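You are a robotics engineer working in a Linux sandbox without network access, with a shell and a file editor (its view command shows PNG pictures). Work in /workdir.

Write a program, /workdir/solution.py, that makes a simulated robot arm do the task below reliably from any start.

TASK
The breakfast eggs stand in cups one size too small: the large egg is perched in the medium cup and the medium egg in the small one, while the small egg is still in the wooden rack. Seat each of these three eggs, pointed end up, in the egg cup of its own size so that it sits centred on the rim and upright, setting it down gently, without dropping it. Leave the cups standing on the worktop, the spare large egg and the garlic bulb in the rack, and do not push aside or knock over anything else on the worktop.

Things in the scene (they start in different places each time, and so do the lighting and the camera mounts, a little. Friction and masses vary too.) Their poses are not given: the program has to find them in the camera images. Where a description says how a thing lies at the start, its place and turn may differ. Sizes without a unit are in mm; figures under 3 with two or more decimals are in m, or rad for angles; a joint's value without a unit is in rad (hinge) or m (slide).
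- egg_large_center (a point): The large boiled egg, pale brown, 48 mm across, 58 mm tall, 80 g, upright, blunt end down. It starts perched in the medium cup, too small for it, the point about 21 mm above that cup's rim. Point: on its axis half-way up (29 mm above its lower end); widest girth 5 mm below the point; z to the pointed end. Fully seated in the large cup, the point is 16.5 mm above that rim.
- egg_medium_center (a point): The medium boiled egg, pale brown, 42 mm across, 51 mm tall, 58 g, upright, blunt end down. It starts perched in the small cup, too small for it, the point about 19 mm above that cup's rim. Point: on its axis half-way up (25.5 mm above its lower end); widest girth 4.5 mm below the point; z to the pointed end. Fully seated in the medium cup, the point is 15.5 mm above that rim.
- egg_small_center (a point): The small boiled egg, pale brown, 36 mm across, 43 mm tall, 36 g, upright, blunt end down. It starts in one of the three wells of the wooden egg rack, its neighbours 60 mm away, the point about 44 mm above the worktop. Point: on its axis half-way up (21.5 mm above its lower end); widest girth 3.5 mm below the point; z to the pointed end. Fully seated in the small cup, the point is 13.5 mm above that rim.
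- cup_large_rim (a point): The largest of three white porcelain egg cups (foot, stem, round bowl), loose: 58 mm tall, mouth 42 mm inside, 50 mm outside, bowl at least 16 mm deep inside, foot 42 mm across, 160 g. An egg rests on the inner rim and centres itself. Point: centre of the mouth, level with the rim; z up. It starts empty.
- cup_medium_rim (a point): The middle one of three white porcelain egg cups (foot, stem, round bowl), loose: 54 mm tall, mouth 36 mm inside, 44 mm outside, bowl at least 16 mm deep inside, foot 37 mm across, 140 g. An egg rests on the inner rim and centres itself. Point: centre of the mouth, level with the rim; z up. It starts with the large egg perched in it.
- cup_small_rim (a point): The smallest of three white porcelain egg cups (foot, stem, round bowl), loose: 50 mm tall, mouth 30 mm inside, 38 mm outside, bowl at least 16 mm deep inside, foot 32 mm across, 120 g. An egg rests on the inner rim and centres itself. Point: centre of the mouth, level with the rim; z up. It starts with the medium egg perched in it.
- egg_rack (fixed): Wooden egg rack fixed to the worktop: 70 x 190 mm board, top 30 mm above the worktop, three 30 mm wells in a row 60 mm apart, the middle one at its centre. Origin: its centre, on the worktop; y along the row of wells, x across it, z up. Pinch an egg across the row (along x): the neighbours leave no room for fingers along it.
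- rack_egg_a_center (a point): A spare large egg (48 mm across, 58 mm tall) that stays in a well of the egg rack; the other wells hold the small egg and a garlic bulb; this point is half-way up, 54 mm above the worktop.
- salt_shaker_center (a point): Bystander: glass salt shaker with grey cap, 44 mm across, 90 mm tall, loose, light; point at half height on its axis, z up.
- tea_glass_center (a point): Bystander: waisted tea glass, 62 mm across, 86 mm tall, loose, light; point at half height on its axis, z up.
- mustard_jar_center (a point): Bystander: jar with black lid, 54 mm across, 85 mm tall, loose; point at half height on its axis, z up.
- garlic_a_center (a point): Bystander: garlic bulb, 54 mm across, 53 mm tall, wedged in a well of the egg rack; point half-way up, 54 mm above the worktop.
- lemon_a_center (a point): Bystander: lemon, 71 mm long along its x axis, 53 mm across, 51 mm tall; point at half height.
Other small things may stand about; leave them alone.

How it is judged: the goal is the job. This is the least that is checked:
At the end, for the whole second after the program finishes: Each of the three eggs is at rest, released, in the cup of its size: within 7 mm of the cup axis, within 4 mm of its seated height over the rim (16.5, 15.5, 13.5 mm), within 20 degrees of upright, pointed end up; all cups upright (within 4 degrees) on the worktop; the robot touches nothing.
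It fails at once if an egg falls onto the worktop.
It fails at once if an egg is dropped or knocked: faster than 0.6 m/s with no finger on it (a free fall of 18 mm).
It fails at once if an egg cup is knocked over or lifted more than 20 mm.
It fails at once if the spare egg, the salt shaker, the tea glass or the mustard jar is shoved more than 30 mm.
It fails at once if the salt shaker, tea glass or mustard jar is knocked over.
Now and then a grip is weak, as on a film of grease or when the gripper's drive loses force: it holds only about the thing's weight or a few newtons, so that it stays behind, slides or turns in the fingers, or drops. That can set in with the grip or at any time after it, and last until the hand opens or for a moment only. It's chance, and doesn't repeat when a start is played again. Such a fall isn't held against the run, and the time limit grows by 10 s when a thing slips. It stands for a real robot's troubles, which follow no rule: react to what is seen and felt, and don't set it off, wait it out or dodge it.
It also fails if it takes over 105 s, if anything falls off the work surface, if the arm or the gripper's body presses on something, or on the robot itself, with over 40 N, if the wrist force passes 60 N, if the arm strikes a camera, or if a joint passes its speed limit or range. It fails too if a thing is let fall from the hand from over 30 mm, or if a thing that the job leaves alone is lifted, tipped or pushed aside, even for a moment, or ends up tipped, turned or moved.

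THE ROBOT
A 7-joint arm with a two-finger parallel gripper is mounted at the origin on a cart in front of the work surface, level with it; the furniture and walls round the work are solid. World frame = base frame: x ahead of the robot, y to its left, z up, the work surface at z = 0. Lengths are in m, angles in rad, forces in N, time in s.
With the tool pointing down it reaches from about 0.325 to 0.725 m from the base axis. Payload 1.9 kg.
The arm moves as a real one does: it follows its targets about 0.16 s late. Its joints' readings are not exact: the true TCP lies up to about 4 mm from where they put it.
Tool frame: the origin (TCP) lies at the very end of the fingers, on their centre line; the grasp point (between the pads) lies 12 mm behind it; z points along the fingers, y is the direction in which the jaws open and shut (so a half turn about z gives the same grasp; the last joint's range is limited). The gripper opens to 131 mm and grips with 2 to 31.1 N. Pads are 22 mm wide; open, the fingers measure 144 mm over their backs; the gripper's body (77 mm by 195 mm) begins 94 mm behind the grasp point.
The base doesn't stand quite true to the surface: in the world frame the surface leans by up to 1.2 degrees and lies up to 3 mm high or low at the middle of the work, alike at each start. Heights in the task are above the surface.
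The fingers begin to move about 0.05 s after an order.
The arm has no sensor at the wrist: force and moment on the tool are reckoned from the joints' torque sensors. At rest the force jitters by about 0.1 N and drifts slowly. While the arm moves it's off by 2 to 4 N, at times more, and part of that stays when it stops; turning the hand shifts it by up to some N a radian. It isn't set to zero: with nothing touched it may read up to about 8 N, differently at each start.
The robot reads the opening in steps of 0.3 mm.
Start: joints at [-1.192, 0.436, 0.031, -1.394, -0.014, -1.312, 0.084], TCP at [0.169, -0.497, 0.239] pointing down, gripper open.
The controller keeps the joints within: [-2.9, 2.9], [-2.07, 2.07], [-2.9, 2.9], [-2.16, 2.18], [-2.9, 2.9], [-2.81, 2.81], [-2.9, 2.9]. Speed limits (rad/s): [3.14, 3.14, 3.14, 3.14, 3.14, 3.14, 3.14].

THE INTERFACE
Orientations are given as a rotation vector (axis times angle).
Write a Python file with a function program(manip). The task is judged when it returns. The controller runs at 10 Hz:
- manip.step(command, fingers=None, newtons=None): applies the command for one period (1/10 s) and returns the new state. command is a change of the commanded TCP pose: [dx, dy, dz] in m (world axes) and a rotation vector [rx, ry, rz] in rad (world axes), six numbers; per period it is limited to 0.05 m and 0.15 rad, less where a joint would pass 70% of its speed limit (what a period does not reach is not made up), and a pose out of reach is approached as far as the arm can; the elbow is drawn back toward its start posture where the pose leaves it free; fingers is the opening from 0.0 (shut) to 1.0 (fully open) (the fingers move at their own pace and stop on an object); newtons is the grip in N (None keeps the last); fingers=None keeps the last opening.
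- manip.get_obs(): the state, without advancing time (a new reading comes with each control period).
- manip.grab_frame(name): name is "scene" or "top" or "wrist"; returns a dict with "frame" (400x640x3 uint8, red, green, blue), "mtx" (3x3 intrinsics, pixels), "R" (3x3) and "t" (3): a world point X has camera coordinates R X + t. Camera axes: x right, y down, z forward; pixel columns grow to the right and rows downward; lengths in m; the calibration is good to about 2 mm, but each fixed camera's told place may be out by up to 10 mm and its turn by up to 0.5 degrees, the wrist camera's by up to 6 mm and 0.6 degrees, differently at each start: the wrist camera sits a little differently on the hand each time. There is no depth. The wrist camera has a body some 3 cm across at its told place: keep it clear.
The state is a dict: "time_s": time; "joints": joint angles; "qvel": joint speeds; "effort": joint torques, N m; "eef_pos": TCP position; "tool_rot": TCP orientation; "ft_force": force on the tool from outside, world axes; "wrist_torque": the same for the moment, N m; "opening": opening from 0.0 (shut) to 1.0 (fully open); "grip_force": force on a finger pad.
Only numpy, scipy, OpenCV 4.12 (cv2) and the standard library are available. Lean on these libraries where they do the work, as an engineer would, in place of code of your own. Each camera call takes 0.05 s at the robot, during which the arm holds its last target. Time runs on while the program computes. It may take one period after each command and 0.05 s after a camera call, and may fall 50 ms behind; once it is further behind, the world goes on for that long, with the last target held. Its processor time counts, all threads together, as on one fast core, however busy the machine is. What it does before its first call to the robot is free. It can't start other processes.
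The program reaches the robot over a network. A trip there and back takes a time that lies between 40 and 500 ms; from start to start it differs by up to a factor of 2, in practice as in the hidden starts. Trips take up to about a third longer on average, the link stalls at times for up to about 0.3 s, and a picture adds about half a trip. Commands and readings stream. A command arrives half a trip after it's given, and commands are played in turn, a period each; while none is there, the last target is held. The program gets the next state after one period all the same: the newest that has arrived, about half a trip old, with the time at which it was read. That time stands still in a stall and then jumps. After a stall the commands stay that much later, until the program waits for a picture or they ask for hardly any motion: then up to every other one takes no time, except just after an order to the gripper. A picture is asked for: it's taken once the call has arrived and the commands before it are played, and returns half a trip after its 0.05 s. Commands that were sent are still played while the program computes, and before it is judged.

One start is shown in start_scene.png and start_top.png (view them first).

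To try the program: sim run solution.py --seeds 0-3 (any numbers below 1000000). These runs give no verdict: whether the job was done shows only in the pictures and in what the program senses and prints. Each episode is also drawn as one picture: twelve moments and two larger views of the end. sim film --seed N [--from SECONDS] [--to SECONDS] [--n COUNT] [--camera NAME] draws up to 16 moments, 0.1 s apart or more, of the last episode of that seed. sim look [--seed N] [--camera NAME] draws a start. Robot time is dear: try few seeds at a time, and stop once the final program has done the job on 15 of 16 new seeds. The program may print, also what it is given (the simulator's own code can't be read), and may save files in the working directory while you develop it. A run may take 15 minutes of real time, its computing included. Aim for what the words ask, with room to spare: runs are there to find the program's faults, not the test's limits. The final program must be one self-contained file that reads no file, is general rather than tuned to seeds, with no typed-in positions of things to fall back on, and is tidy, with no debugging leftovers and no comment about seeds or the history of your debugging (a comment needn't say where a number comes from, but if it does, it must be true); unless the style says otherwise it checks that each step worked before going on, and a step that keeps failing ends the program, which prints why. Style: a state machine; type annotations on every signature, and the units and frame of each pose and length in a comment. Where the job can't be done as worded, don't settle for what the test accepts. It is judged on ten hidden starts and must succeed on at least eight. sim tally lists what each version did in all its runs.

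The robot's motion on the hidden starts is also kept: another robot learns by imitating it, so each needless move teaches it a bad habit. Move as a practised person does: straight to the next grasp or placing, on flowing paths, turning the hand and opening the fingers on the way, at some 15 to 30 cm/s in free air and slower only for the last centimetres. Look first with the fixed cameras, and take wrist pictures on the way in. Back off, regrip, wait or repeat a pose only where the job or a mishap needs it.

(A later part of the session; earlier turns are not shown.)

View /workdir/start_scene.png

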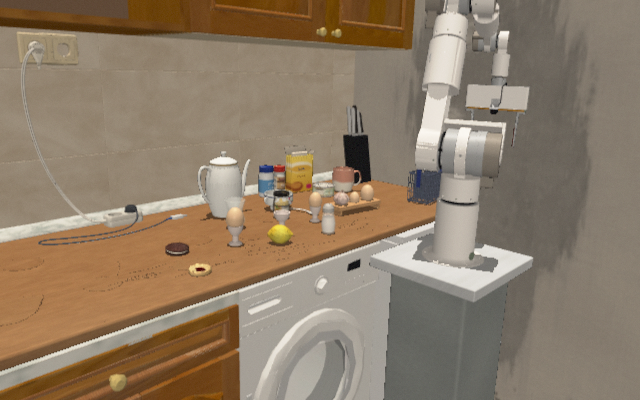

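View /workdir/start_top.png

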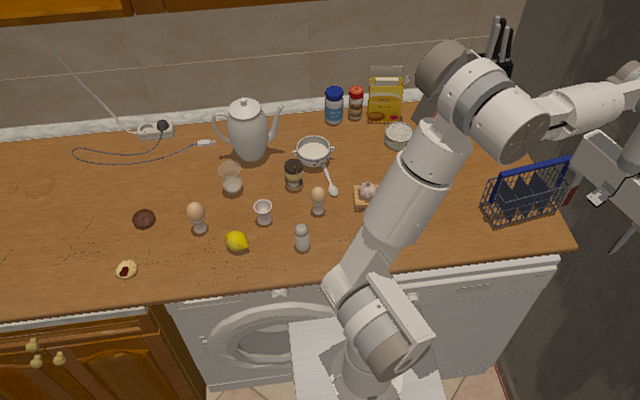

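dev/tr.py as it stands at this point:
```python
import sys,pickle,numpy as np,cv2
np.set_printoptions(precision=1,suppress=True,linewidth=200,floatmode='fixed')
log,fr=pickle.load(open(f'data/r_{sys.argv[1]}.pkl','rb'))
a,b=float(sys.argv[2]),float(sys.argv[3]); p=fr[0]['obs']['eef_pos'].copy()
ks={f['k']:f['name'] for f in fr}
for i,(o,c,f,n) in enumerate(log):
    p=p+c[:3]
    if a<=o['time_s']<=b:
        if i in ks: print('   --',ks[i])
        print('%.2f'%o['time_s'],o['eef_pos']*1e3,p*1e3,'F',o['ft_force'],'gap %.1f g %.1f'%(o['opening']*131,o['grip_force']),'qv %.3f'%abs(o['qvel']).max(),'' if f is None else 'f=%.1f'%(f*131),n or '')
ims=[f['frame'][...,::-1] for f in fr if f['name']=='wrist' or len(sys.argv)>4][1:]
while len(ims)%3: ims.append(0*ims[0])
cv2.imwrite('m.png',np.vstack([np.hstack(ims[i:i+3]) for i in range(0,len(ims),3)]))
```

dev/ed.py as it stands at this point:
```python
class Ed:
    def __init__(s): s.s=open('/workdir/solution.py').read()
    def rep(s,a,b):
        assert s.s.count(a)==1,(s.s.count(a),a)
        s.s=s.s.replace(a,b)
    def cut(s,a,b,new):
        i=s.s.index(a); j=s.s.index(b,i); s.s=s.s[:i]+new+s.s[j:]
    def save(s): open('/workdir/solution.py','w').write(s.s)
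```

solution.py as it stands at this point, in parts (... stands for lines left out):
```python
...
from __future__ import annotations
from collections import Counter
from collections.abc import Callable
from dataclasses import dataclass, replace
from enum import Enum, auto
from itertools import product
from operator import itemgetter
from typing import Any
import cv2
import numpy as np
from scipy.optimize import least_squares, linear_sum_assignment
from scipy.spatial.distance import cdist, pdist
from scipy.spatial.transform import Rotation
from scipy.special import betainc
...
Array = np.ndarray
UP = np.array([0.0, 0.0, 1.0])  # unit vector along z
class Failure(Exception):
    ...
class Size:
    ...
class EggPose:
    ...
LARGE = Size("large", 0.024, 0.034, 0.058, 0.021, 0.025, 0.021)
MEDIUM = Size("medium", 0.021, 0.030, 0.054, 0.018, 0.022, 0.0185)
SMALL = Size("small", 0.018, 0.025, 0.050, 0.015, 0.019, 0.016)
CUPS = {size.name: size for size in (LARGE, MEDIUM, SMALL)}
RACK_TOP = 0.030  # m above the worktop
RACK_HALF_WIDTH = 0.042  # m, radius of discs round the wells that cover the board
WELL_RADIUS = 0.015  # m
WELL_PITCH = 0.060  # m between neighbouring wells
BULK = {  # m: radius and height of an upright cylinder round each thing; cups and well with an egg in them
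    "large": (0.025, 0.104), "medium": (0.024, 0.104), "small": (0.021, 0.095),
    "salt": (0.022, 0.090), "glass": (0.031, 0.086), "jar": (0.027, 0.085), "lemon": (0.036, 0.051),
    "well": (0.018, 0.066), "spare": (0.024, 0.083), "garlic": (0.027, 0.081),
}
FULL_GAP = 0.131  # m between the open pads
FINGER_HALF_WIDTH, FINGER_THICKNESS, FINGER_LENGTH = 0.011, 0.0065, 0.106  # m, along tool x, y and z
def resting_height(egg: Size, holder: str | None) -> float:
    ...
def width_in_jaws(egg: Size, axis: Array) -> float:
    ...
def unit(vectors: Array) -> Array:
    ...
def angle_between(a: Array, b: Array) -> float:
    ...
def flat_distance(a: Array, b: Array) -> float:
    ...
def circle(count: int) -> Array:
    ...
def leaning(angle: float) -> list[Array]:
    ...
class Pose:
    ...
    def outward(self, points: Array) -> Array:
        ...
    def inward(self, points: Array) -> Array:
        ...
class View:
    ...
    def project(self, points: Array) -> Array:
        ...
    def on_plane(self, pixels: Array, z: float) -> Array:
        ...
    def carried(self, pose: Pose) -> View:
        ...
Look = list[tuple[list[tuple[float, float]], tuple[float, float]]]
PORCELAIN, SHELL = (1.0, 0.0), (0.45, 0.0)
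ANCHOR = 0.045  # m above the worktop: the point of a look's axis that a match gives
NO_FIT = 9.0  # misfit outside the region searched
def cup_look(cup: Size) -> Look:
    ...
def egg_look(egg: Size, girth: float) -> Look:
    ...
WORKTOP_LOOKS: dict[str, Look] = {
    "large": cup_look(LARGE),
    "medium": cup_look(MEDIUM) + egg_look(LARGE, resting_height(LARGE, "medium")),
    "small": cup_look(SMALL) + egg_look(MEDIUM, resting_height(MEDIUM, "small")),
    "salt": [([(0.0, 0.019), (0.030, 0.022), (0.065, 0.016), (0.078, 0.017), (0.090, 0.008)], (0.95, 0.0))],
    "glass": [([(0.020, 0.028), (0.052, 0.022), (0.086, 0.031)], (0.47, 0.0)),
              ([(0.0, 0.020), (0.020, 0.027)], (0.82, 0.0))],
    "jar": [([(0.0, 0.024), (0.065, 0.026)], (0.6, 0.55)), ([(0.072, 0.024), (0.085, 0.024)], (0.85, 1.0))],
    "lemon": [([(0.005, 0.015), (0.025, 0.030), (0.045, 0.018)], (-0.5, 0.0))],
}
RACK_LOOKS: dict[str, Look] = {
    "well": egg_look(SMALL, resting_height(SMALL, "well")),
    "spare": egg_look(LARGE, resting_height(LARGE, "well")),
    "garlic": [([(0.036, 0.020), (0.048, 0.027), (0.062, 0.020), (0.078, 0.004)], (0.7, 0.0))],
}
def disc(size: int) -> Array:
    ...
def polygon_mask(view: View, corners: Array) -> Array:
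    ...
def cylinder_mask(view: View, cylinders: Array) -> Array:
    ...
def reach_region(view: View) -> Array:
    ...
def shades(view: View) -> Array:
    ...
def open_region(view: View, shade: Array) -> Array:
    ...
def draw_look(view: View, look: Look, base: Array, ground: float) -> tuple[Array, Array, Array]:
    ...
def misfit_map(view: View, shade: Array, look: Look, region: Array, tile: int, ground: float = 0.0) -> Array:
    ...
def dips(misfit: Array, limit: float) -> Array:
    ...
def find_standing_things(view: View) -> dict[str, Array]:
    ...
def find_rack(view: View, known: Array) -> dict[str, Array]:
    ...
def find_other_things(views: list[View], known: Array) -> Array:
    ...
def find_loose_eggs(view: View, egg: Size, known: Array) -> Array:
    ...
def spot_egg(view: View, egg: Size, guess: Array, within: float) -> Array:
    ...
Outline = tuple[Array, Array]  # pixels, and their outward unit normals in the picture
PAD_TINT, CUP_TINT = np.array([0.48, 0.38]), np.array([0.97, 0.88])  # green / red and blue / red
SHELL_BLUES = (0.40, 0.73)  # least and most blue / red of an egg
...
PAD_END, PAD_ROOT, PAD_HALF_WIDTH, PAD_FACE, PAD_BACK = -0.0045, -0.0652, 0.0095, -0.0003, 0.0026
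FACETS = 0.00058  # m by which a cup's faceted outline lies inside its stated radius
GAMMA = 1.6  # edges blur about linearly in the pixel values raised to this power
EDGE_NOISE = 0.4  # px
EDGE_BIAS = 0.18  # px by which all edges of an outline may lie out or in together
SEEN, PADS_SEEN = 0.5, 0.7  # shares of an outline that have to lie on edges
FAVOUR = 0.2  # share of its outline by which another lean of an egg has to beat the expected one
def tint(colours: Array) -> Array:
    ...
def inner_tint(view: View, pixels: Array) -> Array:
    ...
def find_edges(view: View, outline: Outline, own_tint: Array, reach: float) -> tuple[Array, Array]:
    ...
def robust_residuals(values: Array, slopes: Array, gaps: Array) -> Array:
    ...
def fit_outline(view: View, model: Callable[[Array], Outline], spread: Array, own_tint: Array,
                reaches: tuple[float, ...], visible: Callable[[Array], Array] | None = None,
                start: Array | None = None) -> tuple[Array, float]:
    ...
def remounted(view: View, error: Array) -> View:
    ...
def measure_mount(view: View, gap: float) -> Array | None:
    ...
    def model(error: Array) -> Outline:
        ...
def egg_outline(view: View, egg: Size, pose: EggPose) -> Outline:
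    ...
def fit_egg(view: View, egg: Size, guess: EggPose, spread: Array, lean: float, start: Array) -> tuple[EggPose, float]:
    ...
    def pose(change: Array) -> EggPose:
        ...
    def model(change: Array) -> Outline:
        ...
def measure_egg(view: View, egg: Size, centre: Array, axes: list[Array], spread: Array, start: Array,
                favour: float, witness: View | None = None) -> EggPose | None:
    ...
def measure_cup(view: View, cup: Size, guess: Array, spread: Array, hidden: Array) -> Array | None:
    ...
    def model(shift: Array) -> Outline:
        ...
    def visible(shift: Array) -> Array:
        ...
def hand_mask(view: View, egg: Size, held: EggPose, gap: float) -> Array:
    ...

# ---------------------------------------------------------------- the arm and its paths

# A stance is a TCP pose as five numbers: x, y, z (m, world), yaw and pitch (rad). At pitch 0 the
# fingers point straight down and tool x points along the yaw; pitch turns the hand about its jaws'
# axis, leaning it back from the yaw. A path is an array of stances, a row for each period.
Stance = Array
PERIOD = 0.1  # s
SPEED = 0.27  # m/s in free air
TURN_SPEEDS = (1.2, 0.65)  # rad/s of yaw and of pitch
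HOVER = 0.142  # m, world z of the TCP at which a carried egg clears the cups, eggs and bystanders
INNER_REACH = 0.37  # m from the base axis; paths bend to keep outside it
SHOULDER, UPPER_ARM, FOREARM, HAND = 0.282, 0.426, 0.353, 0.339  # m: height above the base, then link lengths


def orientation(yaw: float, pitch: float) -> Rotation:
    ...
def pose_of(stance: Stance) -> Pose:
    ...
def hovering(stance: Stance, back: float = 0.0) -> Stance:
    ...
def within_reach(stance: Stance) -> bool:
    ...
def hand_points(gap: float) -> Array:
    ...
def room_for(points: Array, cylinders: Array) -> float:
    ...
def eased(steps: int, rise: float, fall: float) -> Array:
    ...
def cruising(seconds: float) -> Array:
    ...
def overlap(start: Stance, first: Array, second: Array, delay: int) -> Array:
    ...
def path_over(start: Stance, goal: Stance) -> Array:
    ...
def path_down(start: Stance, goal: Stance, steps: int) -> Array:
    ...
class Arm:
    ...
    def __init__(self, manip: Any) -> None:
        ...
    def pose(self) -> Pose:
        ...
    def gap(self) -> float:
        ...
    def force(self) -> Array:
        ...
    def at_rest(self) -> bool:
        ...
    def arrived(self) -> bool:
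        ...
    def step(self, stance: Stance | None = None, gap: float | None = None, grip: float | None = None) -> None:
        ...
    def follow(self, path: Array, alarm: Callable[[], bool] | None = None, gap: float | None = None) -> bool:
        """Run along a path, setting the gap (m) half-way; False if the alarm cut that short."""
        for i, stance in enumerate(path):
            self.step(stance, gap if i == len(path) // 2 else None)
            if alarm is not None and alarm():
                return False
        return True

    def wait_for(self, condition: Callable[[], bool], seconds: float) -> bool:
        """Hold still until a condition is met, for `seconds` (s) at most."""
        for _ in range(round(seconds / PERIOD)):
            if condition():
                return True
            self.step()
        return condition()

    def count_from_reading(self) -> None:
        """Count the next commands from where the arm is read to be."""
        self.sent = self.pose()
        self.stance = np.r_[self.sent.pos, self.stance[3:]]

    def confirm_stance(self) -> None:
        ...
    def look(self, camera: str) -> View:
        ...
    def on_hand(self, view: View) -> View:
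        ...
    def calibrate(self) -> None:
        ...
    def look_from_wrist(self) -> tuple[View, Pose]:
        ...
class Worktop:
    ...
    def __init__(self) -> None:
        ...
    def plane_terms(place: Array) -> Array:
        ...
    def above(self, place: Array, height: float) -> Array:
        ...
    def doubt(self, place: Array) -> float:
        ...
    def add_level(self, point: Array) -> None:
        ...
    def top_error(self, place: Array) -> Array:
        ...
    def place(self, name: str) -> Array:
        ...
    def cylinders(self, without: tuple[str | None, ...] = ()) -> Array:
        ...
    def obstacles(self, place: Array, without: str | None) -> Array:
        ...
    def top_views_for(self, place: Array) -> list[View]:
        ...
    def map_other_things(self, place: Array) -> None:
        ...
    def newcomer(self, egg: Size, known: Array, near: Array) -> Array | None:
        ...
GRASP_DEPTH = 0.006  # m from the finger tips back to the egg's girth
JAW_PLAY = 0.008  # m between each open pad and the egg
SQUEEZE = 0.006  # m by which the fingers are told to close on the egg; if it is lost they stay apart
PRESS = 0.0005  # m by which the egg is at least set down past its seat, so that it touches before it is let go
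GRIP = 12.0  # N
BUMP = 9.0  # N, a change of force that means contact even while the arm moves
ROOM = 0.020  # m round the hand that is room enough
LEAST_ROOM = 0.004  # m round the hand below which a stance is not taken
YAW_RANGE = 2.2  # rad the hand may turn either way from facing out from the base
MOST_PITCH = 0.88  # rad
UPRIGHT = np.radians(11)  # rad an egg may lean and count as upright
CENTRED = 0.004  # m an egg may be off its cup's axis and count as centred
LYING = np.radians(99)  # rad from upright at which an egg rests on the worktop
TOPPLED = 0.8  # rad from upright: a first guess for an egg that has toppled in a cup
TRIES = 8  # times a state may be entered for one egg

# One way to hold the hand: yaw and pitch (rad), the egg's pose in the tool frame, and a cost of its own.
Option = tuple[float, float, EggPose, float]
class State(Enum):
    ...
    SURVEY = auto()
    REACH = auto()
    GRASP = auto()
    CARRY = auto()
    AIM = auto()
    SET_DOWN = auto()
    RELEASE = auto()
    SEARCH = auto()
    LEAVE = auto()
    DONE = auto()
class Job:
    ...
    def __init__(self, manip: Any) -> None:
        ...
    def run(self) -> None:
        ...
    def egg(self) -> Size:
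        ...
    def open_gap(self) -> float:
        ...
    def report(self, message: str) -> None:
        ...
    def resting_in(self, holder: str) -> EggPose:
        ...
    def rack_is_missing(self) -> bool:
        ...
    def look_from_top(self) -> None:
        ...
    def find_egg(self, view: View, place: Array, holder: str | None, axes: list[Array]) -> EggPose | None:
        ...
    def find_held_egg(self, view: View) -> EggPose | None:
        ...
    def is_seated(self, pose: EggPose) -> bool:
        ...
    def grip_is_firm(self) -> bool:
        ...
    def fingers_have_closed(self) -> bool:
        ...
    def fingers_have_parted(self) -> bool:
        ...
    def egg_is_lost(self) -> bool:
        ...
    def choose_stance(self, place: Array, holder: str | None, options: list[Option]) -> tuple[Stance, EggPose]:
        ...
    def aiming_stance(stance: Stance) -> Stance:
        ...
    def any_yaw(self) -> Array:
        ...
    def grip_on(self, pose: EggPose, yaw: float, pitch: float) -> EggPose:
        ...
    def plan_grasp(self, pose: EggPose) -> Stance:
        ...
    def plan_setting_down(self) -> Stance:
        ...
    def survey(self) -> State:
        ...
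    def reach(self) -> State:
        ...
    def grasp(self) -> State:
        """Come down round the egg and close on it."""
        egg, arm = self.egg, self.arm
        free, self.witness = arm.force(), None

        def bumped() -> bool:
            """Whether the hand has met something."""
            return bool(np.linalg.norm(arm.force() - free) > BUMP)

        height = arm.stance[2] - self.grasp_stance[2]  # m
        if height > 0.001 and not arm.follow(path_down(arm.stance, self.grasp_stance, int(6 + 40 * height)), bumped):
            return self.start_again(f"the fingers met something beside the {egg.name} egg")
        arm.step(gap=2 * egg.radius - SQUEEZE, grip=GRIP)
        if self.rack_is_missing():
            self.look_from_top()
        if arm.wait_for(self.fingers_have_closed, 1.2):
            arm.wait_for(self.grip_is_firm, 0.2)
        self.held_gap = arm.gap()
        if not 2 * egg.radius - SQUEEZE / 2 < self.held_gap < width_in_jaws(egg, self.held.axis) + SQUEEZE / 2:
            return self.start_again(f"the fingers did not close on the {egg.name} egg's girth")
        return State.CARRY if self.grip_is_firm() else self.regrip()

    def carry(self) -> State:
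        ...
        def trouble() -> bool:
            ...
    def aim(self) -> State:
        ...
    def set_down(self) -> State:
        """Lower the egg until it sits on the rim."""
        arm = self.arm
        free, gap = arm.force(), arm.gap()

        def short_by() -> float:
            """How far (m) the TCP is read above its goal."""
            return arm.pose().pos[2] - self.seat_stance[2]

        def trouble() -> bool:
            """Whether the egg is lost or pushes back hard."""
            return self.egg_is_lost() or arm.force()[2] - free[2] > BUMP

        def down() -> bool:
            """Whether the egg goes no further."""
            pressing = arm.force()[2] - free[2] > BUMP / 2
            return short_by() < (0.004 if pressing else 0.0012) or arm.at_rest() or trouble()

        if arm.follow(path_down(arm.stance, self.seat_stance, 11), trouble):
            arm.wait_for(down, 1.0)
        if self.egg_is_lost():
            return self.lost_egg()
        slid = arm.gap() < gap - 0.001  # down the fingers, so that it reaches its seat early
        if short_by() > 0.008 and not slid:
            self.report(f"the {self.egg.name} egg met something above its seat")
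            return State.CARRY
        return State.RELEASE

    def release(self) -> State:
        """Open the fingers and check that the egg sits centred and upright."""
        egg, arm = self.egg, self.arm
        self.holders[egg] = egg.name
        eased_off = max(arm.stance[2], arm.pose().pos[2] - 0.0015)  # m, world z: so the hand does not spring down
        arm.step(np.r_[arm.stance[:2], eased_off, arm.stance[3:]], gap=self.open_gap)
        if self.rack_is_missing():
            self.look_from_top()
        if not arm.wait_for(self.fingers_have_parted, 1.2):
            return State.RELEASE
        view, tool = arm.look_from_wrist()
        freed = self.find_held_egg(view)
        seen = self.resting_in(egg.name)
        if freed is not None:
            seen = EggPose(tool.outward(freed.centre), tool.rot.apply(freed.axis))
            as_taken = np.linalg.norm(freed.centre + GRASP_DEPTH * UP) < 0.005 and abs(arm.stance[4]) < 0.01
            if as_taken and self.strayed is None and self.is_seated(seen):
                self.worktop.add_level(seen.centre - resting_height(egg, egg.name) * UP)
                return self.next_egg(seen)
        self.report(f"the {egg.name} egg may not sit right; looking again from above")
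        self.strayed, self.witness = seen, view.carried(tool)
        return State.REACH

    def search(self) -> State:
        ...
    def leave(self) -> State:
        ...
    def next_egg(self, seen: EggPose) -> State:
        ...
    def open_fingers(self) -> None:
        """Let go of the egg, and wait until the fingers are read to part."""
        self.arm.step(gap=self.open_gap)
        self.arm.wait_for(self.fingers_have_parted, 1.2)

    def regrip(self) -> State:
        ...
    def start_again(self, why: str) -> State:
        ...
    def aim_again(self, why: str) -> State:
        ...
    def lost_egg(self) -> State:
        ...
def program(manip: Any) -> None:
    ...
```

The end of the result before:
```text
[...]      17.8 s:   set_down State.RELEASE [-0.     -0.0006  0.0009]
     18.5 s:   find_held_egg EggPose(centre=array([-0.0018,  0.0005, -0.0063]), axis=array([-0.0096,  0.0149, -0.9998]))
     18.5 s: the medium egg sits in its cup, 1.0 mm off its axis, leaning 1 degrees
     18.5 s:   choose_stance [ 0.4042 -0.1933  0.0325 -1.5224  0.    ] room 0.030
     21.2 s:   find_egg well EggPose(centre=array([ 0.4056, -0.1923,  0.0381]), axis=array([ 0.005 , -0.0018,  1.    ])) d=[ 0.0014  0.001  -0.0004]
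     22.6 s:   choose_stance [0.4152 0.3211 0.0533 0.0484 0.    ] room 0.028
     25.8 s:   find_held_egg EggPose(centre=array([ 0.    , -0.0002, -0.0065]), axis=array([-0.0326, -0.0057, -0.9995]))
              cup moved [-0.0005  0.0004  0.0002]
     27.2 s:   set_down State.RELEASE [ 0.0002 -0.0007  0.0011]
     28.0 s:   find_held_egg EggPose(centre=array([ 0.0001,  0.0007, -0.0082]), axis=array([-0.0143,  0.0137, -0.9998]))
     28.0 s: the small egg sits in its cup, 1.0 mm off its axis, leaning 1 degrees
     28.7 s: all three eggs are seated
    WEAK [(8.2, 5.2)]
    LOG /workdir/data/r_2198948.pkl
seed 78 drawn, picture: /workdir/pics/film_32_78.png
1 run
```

```bash
cd /workdir && sim tally | tail -4; python3 dev/tr.py 2198178 14 39 | awk '{ if ($0 ~ /qv (1\.[5-9]|2\.)/ || $0 ~ /--/) print }'
```

View /workdir/pics/film_31_17.png

```text
version 18, dev/cur.py: 1 runs, on seeds 17; peak wrist force 8 N, highest fall 79 mm, largest shift of a thing to be left alone 4 mm
version 19, dev/cur.py: 1 runs, on seeds 17; peak wrist force 8 N, highest fall 79 mm, largest shift of a thing to be left alone 4 mm
version 20, dev/cur.py: 1 runs, on seeds 78; peak wrist force 28 N, highest fall 43 mm, largest shift of a thing to be left alone 0 mm
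The program as it stands hasn't run.
   -- wrist
   -- wrist
21.06 [459.1 103.4 143.5] [458.1  39.5 141.4] F [ 3.5 -0.8 -0.8] gap 45.0 g 12.0 qv 1.521  
21.16 [458.4  86.9 143.6] [457.7  22.7 141.4] F [ 2.2 -0.6 -2.3] gap 45.0 g 12.0 qv 1.841  
21.26 [457.8  70.2 143.6] [457.4   5.9 141.4] F [ 2.7 -0.6 -1.9] gap 45.0 g 12.0 qv 2.084  
21.36 [457.1  54.1 143.5] [457.0 -10.9 141.4] F [ 3.7 -0.9 -1.3] gap 45.0 g 12.0 qv 2.169  
21.46 [457.0  38.7 143.3] [456.7 -26.2 141.4] F [ 3.6 -0.4 -3.3] gap 45.0 g 12.0 qv 2.191  
21.56 [456.5  23.4 143.4] [456.4 -37.4 141.4] F [ 3.7 -0.8 -2.4] gap 45.0 g 12.0 qv 2.187  
21.66 [455.1   7.4 142.5] [456.3 -43.0 141.4] F [ 2.5 -0.0 -2.3] gap 45.0 g 12.0 qv 2.059  
21.76 [455.1  -9.4 142.1] [456.3 -44.4 141.4] F [ 3.2 -0.7 -2.4] gap 45.0 g 12.0 qv 1.687  
   -- wrist
   -- wrist
   -- wrist
   -- wrist
   -- wrist
   -- wrist
```

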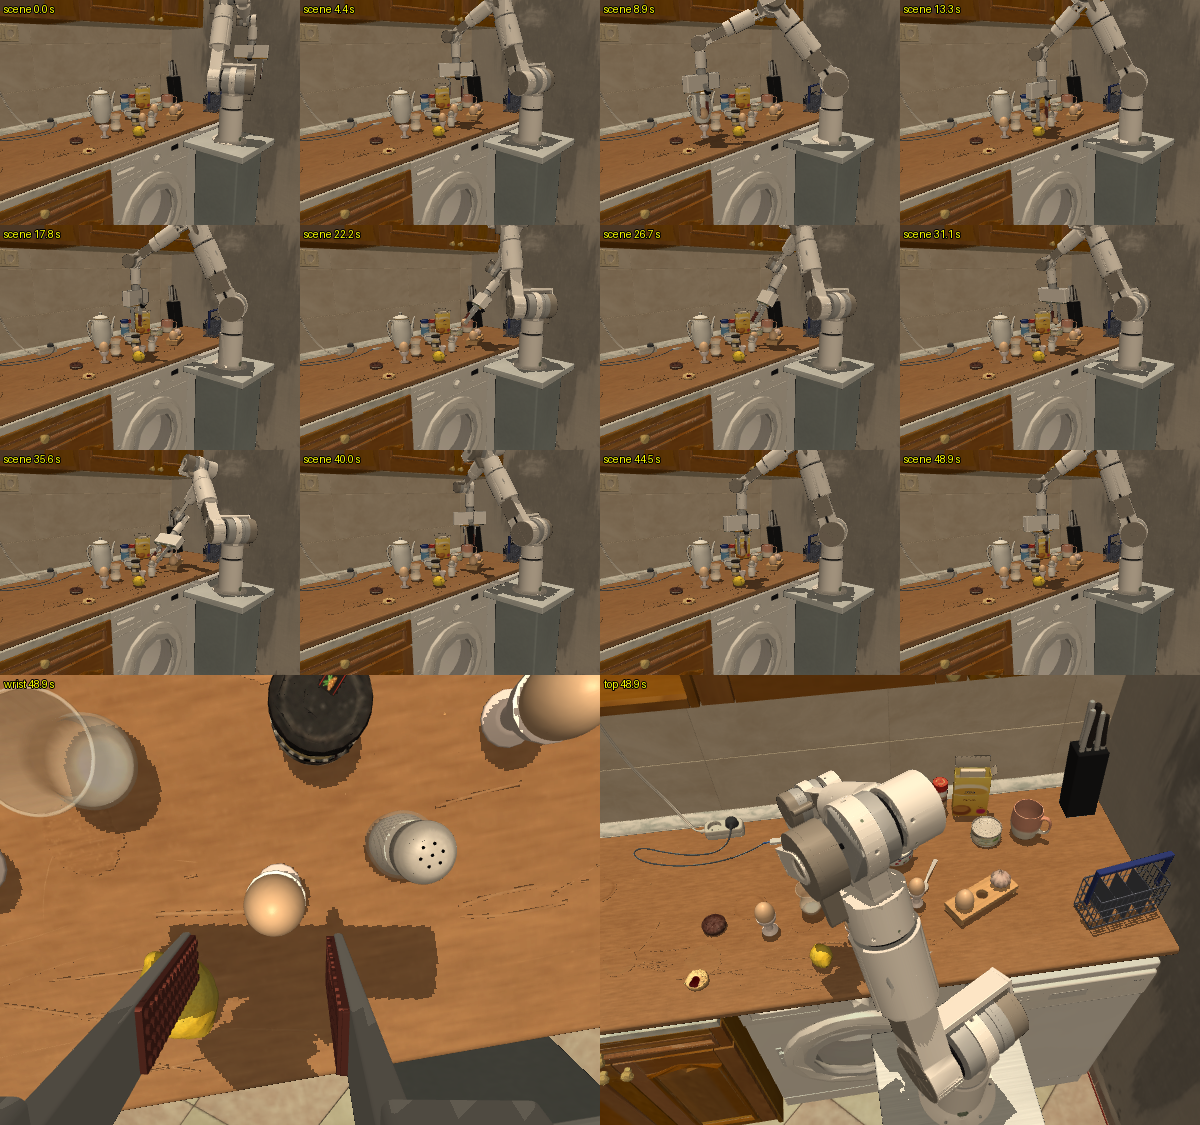

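```bash
cd /workdir && python3 - <<'E'
import sys; sys.path.insert(0,'dev')
from ed import Ed
e=Ed()
e.rep("CENTRED = 0.004 ","CENTRED = 0.006 ")
e.cut('    def wait_for(','    def count_from_reading','''    def wait_for(self, condition: Callable[[], bool], seconds: float = PATIENCE) -> bool:
        """Hold still until a condition is met, or the readings have moved on by `seconds` (s)."""
        deadline = self.state["time_s"] + seconds
        while not condition():
            if self.state["time_s"] >= deadline:
                return False
            self.step()
        return True

''')
e.rep("PERIOD = 0.1  # s\n","PERIOD = 0.1  # s\nPATIENCE = 1.8  # s within which an order shows in the readings, even over a slow link that stalls\n")
e.s=e.s.replace("self.fingers_have_closed, 1.2)","self.fingers_have_closed)").replace("self.fingers_have_parted, 1.2)","self.fingers_have_parted)")
e.rep("arm.wait_for(down, 1.0)","arm.wait_for(down)")
e.rep('''            """Whether the egg goes no further."""
            pressing = arm.force()[2] - free[2] > BUMP / 2
            return short_by() < (0.004 if pressing else 0.0012) or arm.at_rest() or trouble()
''','''            """Whether the hand is at its goal, or two signs say that the egg goes no further."""
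            signs = (short_by() < 0.004, arm.force()[2] - free[2] > BUMP / 2, arm.at_rest())
            return short_by() < 0.0012 or sum(signs) >= 2 or trouble()
''')
e.save()
import ast
t=ast.parse(e.s)
for n in ast.walk(t):
    if isinstance(n,ast.FunctionDef):
        if n.returns is None or any(a.annotation is None and a.arg!='self' for a in n.args.args): print('ann',n.name)
        if not ast.get_docstring(n): print('doc',n.name,n.lineno)
    if isinstance(n,ast.Lambda): print('lambda',n.lineno)
import re,collections
names=[x.id for n in t.body if isinstance(n,ast.Assign) for x in ast.walk(n.targets[0]) if isinstance(x,ast.Name)]+[n.name for n in ast.walk(t) if isinstance(n,ast.FunctionDef)]
print([n for n in names if len(re.findall(r'\b'+n+r'\b',e.s))<2])
E
python3 -m pyflakes solution.py 2>&1 | head; awk 'length>120' solution.py; sed -n '/^class Job/,$p' solution.py
```

```text
doc model 466
doc pose 500
doc model 503
doc model 541
doc visible 546
doc __init__ 671
doc __init__ 774
doc __init__ 882
['program']
class Job:
    """The state machine: each state's method does its step, checks it and names the next state."""

    def __init__(self, manip: Any) -> None:
        self.arm = Arm(manip)
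        self.worktop = Worktop()
        self.todo = [LARGE, MEDIUM, SMALL]  # each egg frees the cup for the next
        self.holders: dict[Size, str | None] = {LARGE: "medium", MEDIUM: "small", SMALL: "well"}
        self.strayed: EggPose | None = None  # world: the present egg, once a mishap may have moved it
        self.witness: View | None = None  # world: an earlier wrist picture of that egg where it now rests
        self.lead: Array | None = None  # m, world: where to search next
        self.held = EggPose(np.zeros(3), -UP)  # tool frame
        self.held_gap = 0.0  # m between the pads on the egg
        self.grasp_stance: Stance = self.arm.stance
        self.seat_stance: Stance = self.arm.stance
        self.entries: Counter[State] = Counter()  # for the present egg

    def run(self) -> None:
        """Go from state to state until the job is done."""
        steps = {State.SURVEY: self.survey, State.REACH: self.reach, State.GRASP: self.grasp,
                 State.CARRY: self.carry, State.AIM: self.aim, State.SET_DOWN: self.set_down,
                 State.RELEASE: self.release, State.SEARCH: self.search, State.LEAVE: self.leave}
        state = State.SURVEY
        while state is not State.DONE:
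            self.entries[state] += 1
            if self.entries[state] > TRIES:
                raise Failure(f"the step {state.name} keeps failing for the {self.egg.name} egg")
            state = steps[state]()

    @property
    def egg(self) -> Size:
        """The egg being moved."""
        return self.todo[0]

    @property
    def open_gap(self) -> float:
        """The gap (m) between the pads that lets them pass the egg."""
        return width_in_jaws(self.egg, self.held.axis) + 2 * JAW_PLAY

    def report(self, message: str) -> None:
        """Print a message with the time."""
        print(f"{self.arm.state['time_s']:5.1f} s: {message}")

    # ------------------------------------------------------------ seeing and feeling

    def resting_in(self, holder: str) -> EggPose:
        """The pose (world) of the present egg standing in a cup or in the well."""
        return EggPose(self.worktop.above(self.worktop.place(holder), resting_height(self.egg, holder)), UP)

    def rack_is_missing(self) -> bool:
        """Whether no top picture has shown the rack yet; at the start the arm hides it."""
        return "well" not in self.worktop.spotted

    def look_from_top(self) -> None:
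        """Take a top picture, and search it for the rack until that is found."""
        self.worktop.top_views.append(self.arm.look("top"))
        if self.rack_is_missing():
            self.worktop.spotted |= find_rack(self.worktop.top_views[-1], self.worktop.cylinders())

    def find_egg(self, view: View, place: Array, holder: str | None, axes: list[Array]) -> EggPose | None:
        """The present egg (world), if a wrist view shows it in a holder or lying free near a place (m, world)."""
        centre = self.worktop.above(place, resting_height(self.egg, holder))
        start = spot_egg(view, self.egg, centre, 0.015 if holder in self.worktop.measured else 0.035)
        depth = np.hypot(self.worktop.doubt(place), 0.001)  # m
        favour = FAVOUR if holder is not None and self.witness is None else 0.0
        pose = measure_egg(view, self.egg, centre, axes, np.array([0.02, 0.02, depth]), start, favour, self.witness)
        if pose is None or abs(pose.centre[2] - centre[2]) > 3 * depth + 0.002:
            return None
        if holder is None:  # from above only its heading shows well
            return EggPose(pose.centre, np.cos(LYING) * UP + np.sin(LYING) * unit(pose.axis * [1, 1, 0]))
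        return pose

    def find_held_egg(self, view: View) -> EggPose | None:
        """The egg between the fingers, which may have slid or turned there; all in the tool frame."""
        axes = [Rotation.from_euler("y", turn).apply(self.held.axis) for turn in (0.0, 0.9, -0.9, 1.8, -1.8)]
        spread = np.array([0.004, 0.002, 0.003])  # m
        return measure_egg(view, self.egg, self.held.centre, axes, spread, self.held.centre, FAVOUR)

    def is_seated(self, pose: EggPose) -> bool:
        """Whether the present egg (world) sits centred and upright in its own cup."""
        seat = self.resting_in(self.egg.name).centre
        return (flat_distance(pose.centre, seat) < CENTRED and angle_between(pose.axis, UP) < UPRIGHT
                and abs(pose.centre[2] - seat[2]) < 0.003 + 2 * self.worktop.doubt(seat))

    def grip_is_firm(self) -> bool:
        """Whether the pads press with about the force ordered."""
        return self.arm.state["grip_force"] > 0.7 * GRIP

    def fingers_have_closed(self) -> bool:
        """Whether the pads have come in to the egg's width or further."""
        return self.arm.gap() < width_in_jaws(self.egg, self.held.axis) + 0.001

    def fingers_have_parted(self) -> bool:
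        """Whether the pads are off the egg."""
        return self.arm.gap() > max(self.held_gap, 2 * self.egg.radius) + 0.001

    def egg_is_lost(self) -> bool:
        """Whether the fingers have closed past the egg."""
        return self.arm.gap() < 2 * self.egg.radius - 0.75 * SQUEEZE

    # ------------------------------------------------------------ choosing stances

    def choose_stance(self, place: Array, holder: str | None, options: list[Option]) -> tuple[Stance, EggPose]:
        """The best stance that has the egg's girth at a place (m, world), and the egg's pose in that tool frame."""
        if any(pitch for _, pitch, _, _ in options):
            self.worktop.map_other_things(place)
        bearing, obstacles = np.arctan2(place[1], place[0]), self.worktop.obstacles(place, holder)
        ranked = []
        for yaw, pitch, held, cost in options:
            yaw = bearing + (yaw - bearing + np.pi) % (2 * np.pi) - np.pi
            rot = orientation(yaw, pitch)
            tool = Pose(place - rot.apply(held.centre), rot)
            room = room_for(tool.outward(hand_points(width_in_jaws(self.egg, held.axis) + 2 * JAW_PLAY)), obstacles)
            if abs(yaw - bearing) < YAW_RANGE and room > LEAST_ROOM:
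                cost += 150 * max(ROOM - room, 0) + 0.6 * abs(yaw - self.arm.stance[3]) + 0.5 * (yaw - bearing) ** 2
                ranked.append((cost, np.r_[tool.pos, yaw, pitch], held))
        for _, stance, held in sorted(ranked, key=itemgetter(0)):
            if all(within_reach(each) for each in (stance, hovering(stance), self.aiming_stance(stance))):
                return stance, held
        raise Failure(f"the hand has no room or reach for the {self.egg.name} egg at {np.round(place, 3)} m")

    @staticmethod
    def aiming_stance(stance: Stance) -> Stance:
        """The hovering stance from which the wrist camera sees past a held egg to where a stance puts it."""
        return hovering(stance, (HOVER - stance[2]) * np.tan(max(stance[4], 0.0)))

    def any_yaw(self) -> Array:
        """Yaws (rad) all the way round, beginning with the hand's own."""
        return self.arm.stance[3] + np.linspace(0, 2 * np.pi, 48, endpoint=False)

    def grip_on(self, pose: EggPose, yaw: float, pitch: float) -> EggPose:
        """How the egg at a pose (world) is to lie in the tool frame of a hand at a yaw and a pitch (rad)."""
        axis = orientation(yaw, pitch).inv().apply(pose.axis)
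        middle = np.sign(axis[1]) * (width_in_jaws(self.egg, axis) / 2 - self.egg.radius)  # m from the girth, tool y
        slant = np.clip(np.arctan2(axis[0], -axis[2]) / MOST_PITCH, -1.0, 1.0)
        clear = [-0.003 * slant, 0.0, 0.001 * abs(slant)]  # m, tool: keeps leaning fingers off the cup's rim
        return EggPose(np.array([0.0, -middle, -GRASP_DEPTH]) + clear, axis)

    def plan_grasp(self, pose: EggPose) -> Stance:
        """The stance in which to take the egg at a pose (world); notes how it will then lie in the hand."""
        holder, lean = self.holders[self.egg], angle_between(pose.axis, UP)
        turns = []  # yaw and pitch (rad), and a cost
        if holder == "well":
            row = self.worktop.spotted["spare"] - self.worktop.spotted["garlic"]
            turns = [(np.arctan2(row[1], row[0]) + half, 0.0, 4 * lean) for half in (0, np.pi)]
        elif lean < UPRIGHT:
            turns = [(yaw, 0.0, 0.0) for yaw in self.any_yaw()]
        if lean >= UPRIGHT:
            # Where there is room the jaws go across the egg's axis; grasp and setting down share the righting.
            turns += [(np.arctan2(side * pose.axis[1], side * pose.axis[0]) + skew, -side * pitch,
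                       6 * abs(skew) + pitch + 5 * max(lean - pitch - MOST_PITCH, 0))
                      for side, skew, pitch in product((1, -1), np.linspace(-1.5, 1.5, 13),
                                                       np.linspace(0, MOST_PITCH, 6))]
        options = [(yaw, pitch, self.grip_on(pose, yaw, pitch), cost) for yaw, pitch, cost in turns]
        stance, self.held = self.choose_stance(pose.centre, holder, options)
        return stance

    def plan_setting_down(self) -> Stance:
        """The stance in which the held egg sits in its cup, as upright as the room there allows."""
        wanted = np.arctan2(self.held.axis[0], -self.held.axis[2])  # rad, the pitch that has it point up
        wanted = wanted if abs(wanted) > 0.7 * UPRIGHT else 0.0
        pitches = np.unique(np.clip(wanted, -MOST_PITCH, MOST_PITCH) * np.array([1.0, 0.8, 0.6]))
        options = [(yaw, pitch, self.held, 12 * abs(wanted - pitch)) for yaw, pitch in product(self.any_yaw(), pitches)]
        return self.choose_stance(self.resting_in(self.egg.name).centre, self.egg.name, options)[0]

    # ------------------------------------------------------------ the states

    def survey(self) -> State:
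        """Find the cups and the bystanders from above, and calibrate the wrist camera."""
        self.arm.step(self.arm.stance + [0, 0, 0.0002, 0, 0])  # the arm only settles on its target once commanded
        self.worktop.top_views.append(self.arm.look("top"))
        self.worktop.spotted = find_standing_things(self.worktop.top_views[-1])
        if not CUPS.keys() <= self.worktop.spotted.keys():
            self.report("the three cups are not all to be seen")
            return State.SURVEY
        self.arm.calibrate()
        return State.REACH

    def reach(self) -> State:
        """Go over the egg, turning and opening the hand on the way, and measure it."""
        arm, holder = self.arm, self.holders[self.egg]
        if holder == "well" and self.rack_is_missing():
            return State.SEARCH
        expected = self.strayed or self.resting_in(holder)
        stance = self.plan_grasp(expected)
        arm.follow(path_over(arm.stance, hovering(stance)), gap=self.open_gap)
        view, tool = arm.look_from_wrist()
        others = leaning(LYING) if holder is None else [UP, *leaning(TOPPLED)]
        axes = [UP] if self.strayed is None else [expected.axis, *others]
        seen = self.find_egg(view.carried(tool), expected.centre, holder, axes)
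        if seen is None:
            self.report(f"the {self.egg.name} egg is not where it was expected")
            self.lead = expected.centre
            return State.SEARCH
        arm.confirm_stance()
        if self.strayed is None:
            self.worktop.measured[holder] = seen.centre - resting_height(self.egg, holder) * UP
        elif self.is_seated(seen):
            return self.next_egg(seen)
        else:
            self.strayed = seen
            if flat_distance(seen.centre, expected.centre) > 0.005 or angle_between(seen.axis, expected.axis) > 0.2:
                return State.REACH
        self.grasp_stance = np.r_[seen.centre - pose_of(stance).rot.apply(self.held.centre), stance[3:]]
        return State.GRASP

    def grasp(self) -> State:
        """Come down round the egg and close on it."""
        egg, arm = self.egg, self.arm
        free, self.witness = arm.force(), None

        def bumped() -> bool:
            """Whether the hand has met something."""
            return bool(np.linalg.norm(arm.force() - free) > BUMP)

        height = arm.stance[2] - self.grasp_stance[2]  # m
        if height > 0.001 and not arm.follow(path_down(arm.stance, self.grasp_stance, int(6 + 40 * height)), bumped):
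            return self.start_again(f"the fingers met something beside the {egg.name} egg")
        arm.step(gap=2 * egg.radius - SQUEEZE, grip=GRIP)
        if self.rack_is_missing():
            self.look_from_top()
        if arm.wait_for(self.fingers_have_closed):
            arm.wait_for(self.grip_is_firm, 0.2)
        self.held_gap = arm.gap()
        if not 2 * egg.radius - SQUEEZE / 2 < self.held_gap < width_in_jaws(egg, self.held.axis) + SQUEEZE / 2:
            return self.start_again(f"the fingers did not close on the {egg.name} egg's girth")
        return State.CARRY if self.grip_is_firm() else self.regrip()

    def carry(self) -> State:
        """Lift the egg and sweep over to its cup, feeling the grip all the way."""
        arm = self.arm

        def trouble() -> bool:
            """Whether the egg is lost, or weakly held while it can still be put back."""
            barely_lifted = np.linalg.norm(arm.stance[:3] - self.grasp_stance[:3]) < 0.02  # m
            return self.egg_is_lost() or (barely_lifted and not self.grip_is_firm())

        self.seat_stance = self.plan_setting_down()
        if arm.follow(path_over(arm.stance, self.aiming_stance(self.seat_stance)), trouble):
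            return State.AIM
        return self.lost_egg() if self.egg_is_lost() else self.regrip()

    def aim(self) -> State:
        """Measure the egg in the hand and the cup below it in one wrist picture."""
        egg, arm, worktop = self.egg, self.arm, self.worktop
        view, tool = arm.look_from_wrist()
        if self.egg_is_lost():
            return self.lost_egg()
        held = self.find_held_egg(view)
        if held is None:
            return self.aim_again(f"the {egg.name} egg is not clear in the wrist picture")
        expected, self.held = self.held, held
        if angle_between(held.axis, expected.axis) > UPRIGHT:
            self.report(f"the {egg.name} egg lies otherwise in the fingers than expected")
            self.seat_stance = self.plan_setting_down()
            if np.linalg.norm(self.seat_stance[3:] - arm.stance[3:]) > 0.1:
                return State.CARRY
        elif self.entries[State.AIM] == 1 and self.strayed is None and abs(held.centre[2] + GRASP_DEPTH) < 0.0035:
            source = pose_of(self.grasp_stance).outward(held.centre)
            worktop.add_level(source - resting_height(egg, self.holders[egg]) * UP)
        guess = worktop.above(worktop.place(egg.name), 0.0)
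        sideways = 0.002 if egg.name in worktop.measured and self.strayed is None else 0.01  # m
        spread = np.array([sideways, sideways, worktop.doubt(guess)])
        cup = measure_cup(view.carried(tool), egg, guess, spread, hand_mask(view, egg, held, arm.gap()))
        if cup is None:
            return self.aim_again(f"the {egg.name} cup is not clear in the wrist picture")
        worktop.measured[egg.name] = cup
        arm.confirm_stance()
        seat = cup + (resting_height(egg, egg.name) - PRESS - min(spread[2], 0.0012)) * UP
        self.seat_stance = np.r_[seat - pose_of(self.seat_stance).rot.apply(held.centre), self.seat_stance[3:]]
        return State.SET_DOWN

    def set_down(self) -> State:
        """Lower the egg until it sits on the rim."""
        arm = self.arm
        free, gap = arm.force(), arm.gap()

        def short_by() -> float:
            """How far (m) the TCP is read above its goal."""
            return arm.pose().pos[2] - self.seat_stance[2]

        def trouble() -> bool:
            """Whether the egg is lost or pushes back hard."""
            return self.egg_is_lost() or arm.force()[2] - free[2] > BUMP

        def down() -> bool:
            """Whether the hand is at its goal, or two signs say that the egg goes no further."""
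            signs = (short_by() < 0.004, arm.force()[2] - free[2] > BUMP / 2, arm.at_rest())
            return short_by() < 0.0012 or sum(signs) >= 2 or trouble()

        if arm.follow(path_down(arm.stance, self.seat_stance, 11), trouble):
            arm.wait_for(down)
        if self.egg_is_lost():
            return self.lost_egg()
        slid = arm.gap() < gap - 0.001  # down the fingers, so that it reaches its seat early
        if short_by() > 0.008 and not slid:
            self.report(f"the {self.egg.name} egg met something above its seat")
            return State.CARRY
        return State.RELEASE

    def release(self) -> State:
        """Open the fingers and check that the egg sits centred and upright."""
        egg, arm = self.egg, self.arm
        self.holders[egg] = egg.name
        eased_off = max(arm.stance[2], arm.pose().pos[2] - 0.0015)  # m, world z: so the hand does not spring down
        arm.step(np.r_[arm.stance[:2], eased_off, arm.stance[3:]], gap=self.open_gap)
        if self.rack_is_missing():
            self.look_from_top()
        if not arm.wait_for(self.fingers_have_parted):
            return State.RELEASE
        view, tool = arm.look_from_wrist()
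        freed = self.find_held_egg(view)
        seen = self.resting_in(egg.name)
        if freed is not None:
            seen = EggPose(tool.outward(freed.centre), tool.rot.apply(freed.axis))
            as_taken = np.linalg.norm(freed.centre + GRASP_DEPTH * UP) < 0.005 and abs(arm.stance[4]) < 0.01
            if as_taken and self.strayed is None and self.is_seated(seen):
                self.worktop.add_level(seen.centre - resting_height(egg, egg.name) * UP)
                return self.next_egg(seen)
        self.report(f"the {egg.name} egg may not sit right; looking again from above")
        self.strayed, self.witness = seen, view.carried(tool)
        return State.REACH

    def search(self) -> State:
        """Look for a lost egg, or for the rack: where a lead points, or else from each side in turn."""
        egg, arm, worktop = self.egg, self.arm, self.worktop
        spot = circle(12)[self.entries[State.SEARCH] % 3 - 1] / 2 if self.lead is None else self.lead  # m, world
        spot = unit(spot[:2]) * np.clip(np.linalg.norm(spot[:2]), INNER_REACH, 0.62)
        arm.follow(path_over(arm.stance, np.r_[spot, HOVER, np.arctan2(spot[1], spot[0]), 0.0]), gap=FULL_GAP)
        wanted_rack = self.holders[egg] == "well" and self.rack_is_missing()
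        self.look_from_top()
        self.lead = self.witness = None
        if wanted_rack:
            return State.SEARCH if self.rack_is_missing() else State.REACH
        view, tool = arm.look_from_wrist()
        view = view.carried(tool)
        taken = [holder for other, holder in self.holders.items() if other is not egg]
        free = tuple(name for name in (*CUPS, "well") if name in worktop.spotted and name not in taken)
        known = worktop.cylinders(free)
        guesses = [(worktop.place(name), name, [UP, *leaning(TOPPLED)]) for name in free
                   if name == "well" or CUPS[name].mouth < egg.radius - 0.001]
        guesses += [(place, None, leaning(LYING)) for place in find_loose_eggs(view, egg, known)]
        for place, holder, axes in guesses:
            seen = self.find_egg(view, place, holder, axes)
            if seen is not None:
                self.report(f"the {egg.name} egg is found at {np.round(seen.centre, 3)} m")
                self.holders[egg], self.strayed, self.witness = holder, seen, view
                return State.REACH
        self.report(f"the {egg.name} egg is not to be seen from here")
        lead = worktop.newcomer(egg, known, spot)
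        self.lead = lead if lead is not None and flat_distance(lead, spot) > 0.03 else None
        return State.SEARCH

    def leave(self) -> State:
        """Lift the hand clear of the last egg."""
        rise = hovering(self.arm.stance) - self.arm.stance
        if rise[2] > 0.01:
            self.arm.follow(self.arm.stance + eased(7, 3, 3) * rise)
        self.report("all three eggs are seated")
        return State.DONE

    # ------------------------------------------------------------ ways on from a state

    def next_egg(self, seen: EggPose) -> State:
        """The present egg is seated at a pose (world)."""
        off_axis = flat_distance(seen.centre, self.worktop.place(self.egg.name))
        self.report(f"the {self.egg.name} egg sits in its cup, {1000 * off_axis:.1f} mm off its axis, "
                    f"leaning {np.degrees(angle_between(seen.axis, UP)):.0f} degrees")
        self.todo.pop(0)
        self.entries.clear()
        self.witness = None
        if not self.todo:
            return State.LEAVE
        self.strayed = self.resting_in(self.egg.name) if self.holders[self.egg] == self.egg.name else None
        return State.REACH

    def open_fingers(self) -> None:
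        """Let go of the egg, and wait until the fingers are read to part."""
        self.arm.step(gap=self.open_gap)
        self.arm.wait_for(self.fingers_have_parted)

    def regrip(self) -> State:
        """The grip is weak while the egg has hardly left its place: put it back and take it anew."""
        self.report(f"the grip on the {self.egg.name} egg is weak; gripping again")
        if self.arm.stance[2] > self.grasp_stance[2]:
            self.arm.follow(self.arm.stance + eased(4, 1, 3) * (self.grasp_stance - self.arm.stance))
        self.open_fingers()
        return State.GRASP

    def start_again(self, why: str) -> State:
        """The egg may have been moved in its holder: look at it again from above."""
        self.report(why)
        self.open_fingers()
        if self.holders[self.egg] is not None:
            self.strayed = self.resting_in(self.holders[self.egg])
        return State.REACH

    def aim_again(self, why: str) -> State:
        """Draw back a little, which brings the cup out from behind the egg in the picture."""
        self.report(why)
        if self.entries[State.AIM] <= 2:
            self.arm.follow(path_over(self.arm.stance, hovering(self.arm.stance, 0.02)))
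        return State.AIM

    def lost_egg(self) -> State:
        """The egg has left the fingers: it has stayed behind, or has to be sought below the hand."""
        egg, holder, place = self.egg, self.holders[self.egg], self.arm.pose().pos
        self.report(f"the {egg.name} egg has slipped from the fingers")
        self.arm.step(gap=self.open_gap)
        if holder not in (None, egg.name) and flat_distance(self.worktop.place(holder), place) < 0.025:
            self.strayed = self.resting_in(holder)
            return State.REACH
        # Seated eggs that it may have struck are looked at again afterwards.
        self.todo += [other for other in self.holders
                      if other not in self.todo and flat_distance(self.worktop.place(other.name), place) < 0.1]
        self.lead = place
        if flat_distance(self.worktop.place(egg.name), place) < 0.025:  # a lean in the cup shows best from the side
            self.lead = place + 0.08 * np.copysign(1.0, place[1]) * unit(np.cross(place, UP))
        return State.SEARCH


def program(manip: Any) -> None:
    """Do the job, or print why it could not be done."""
    try:
        Job(manip).run()
    except Failure as failure:
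        print(f"Stopped: {failure}")
```

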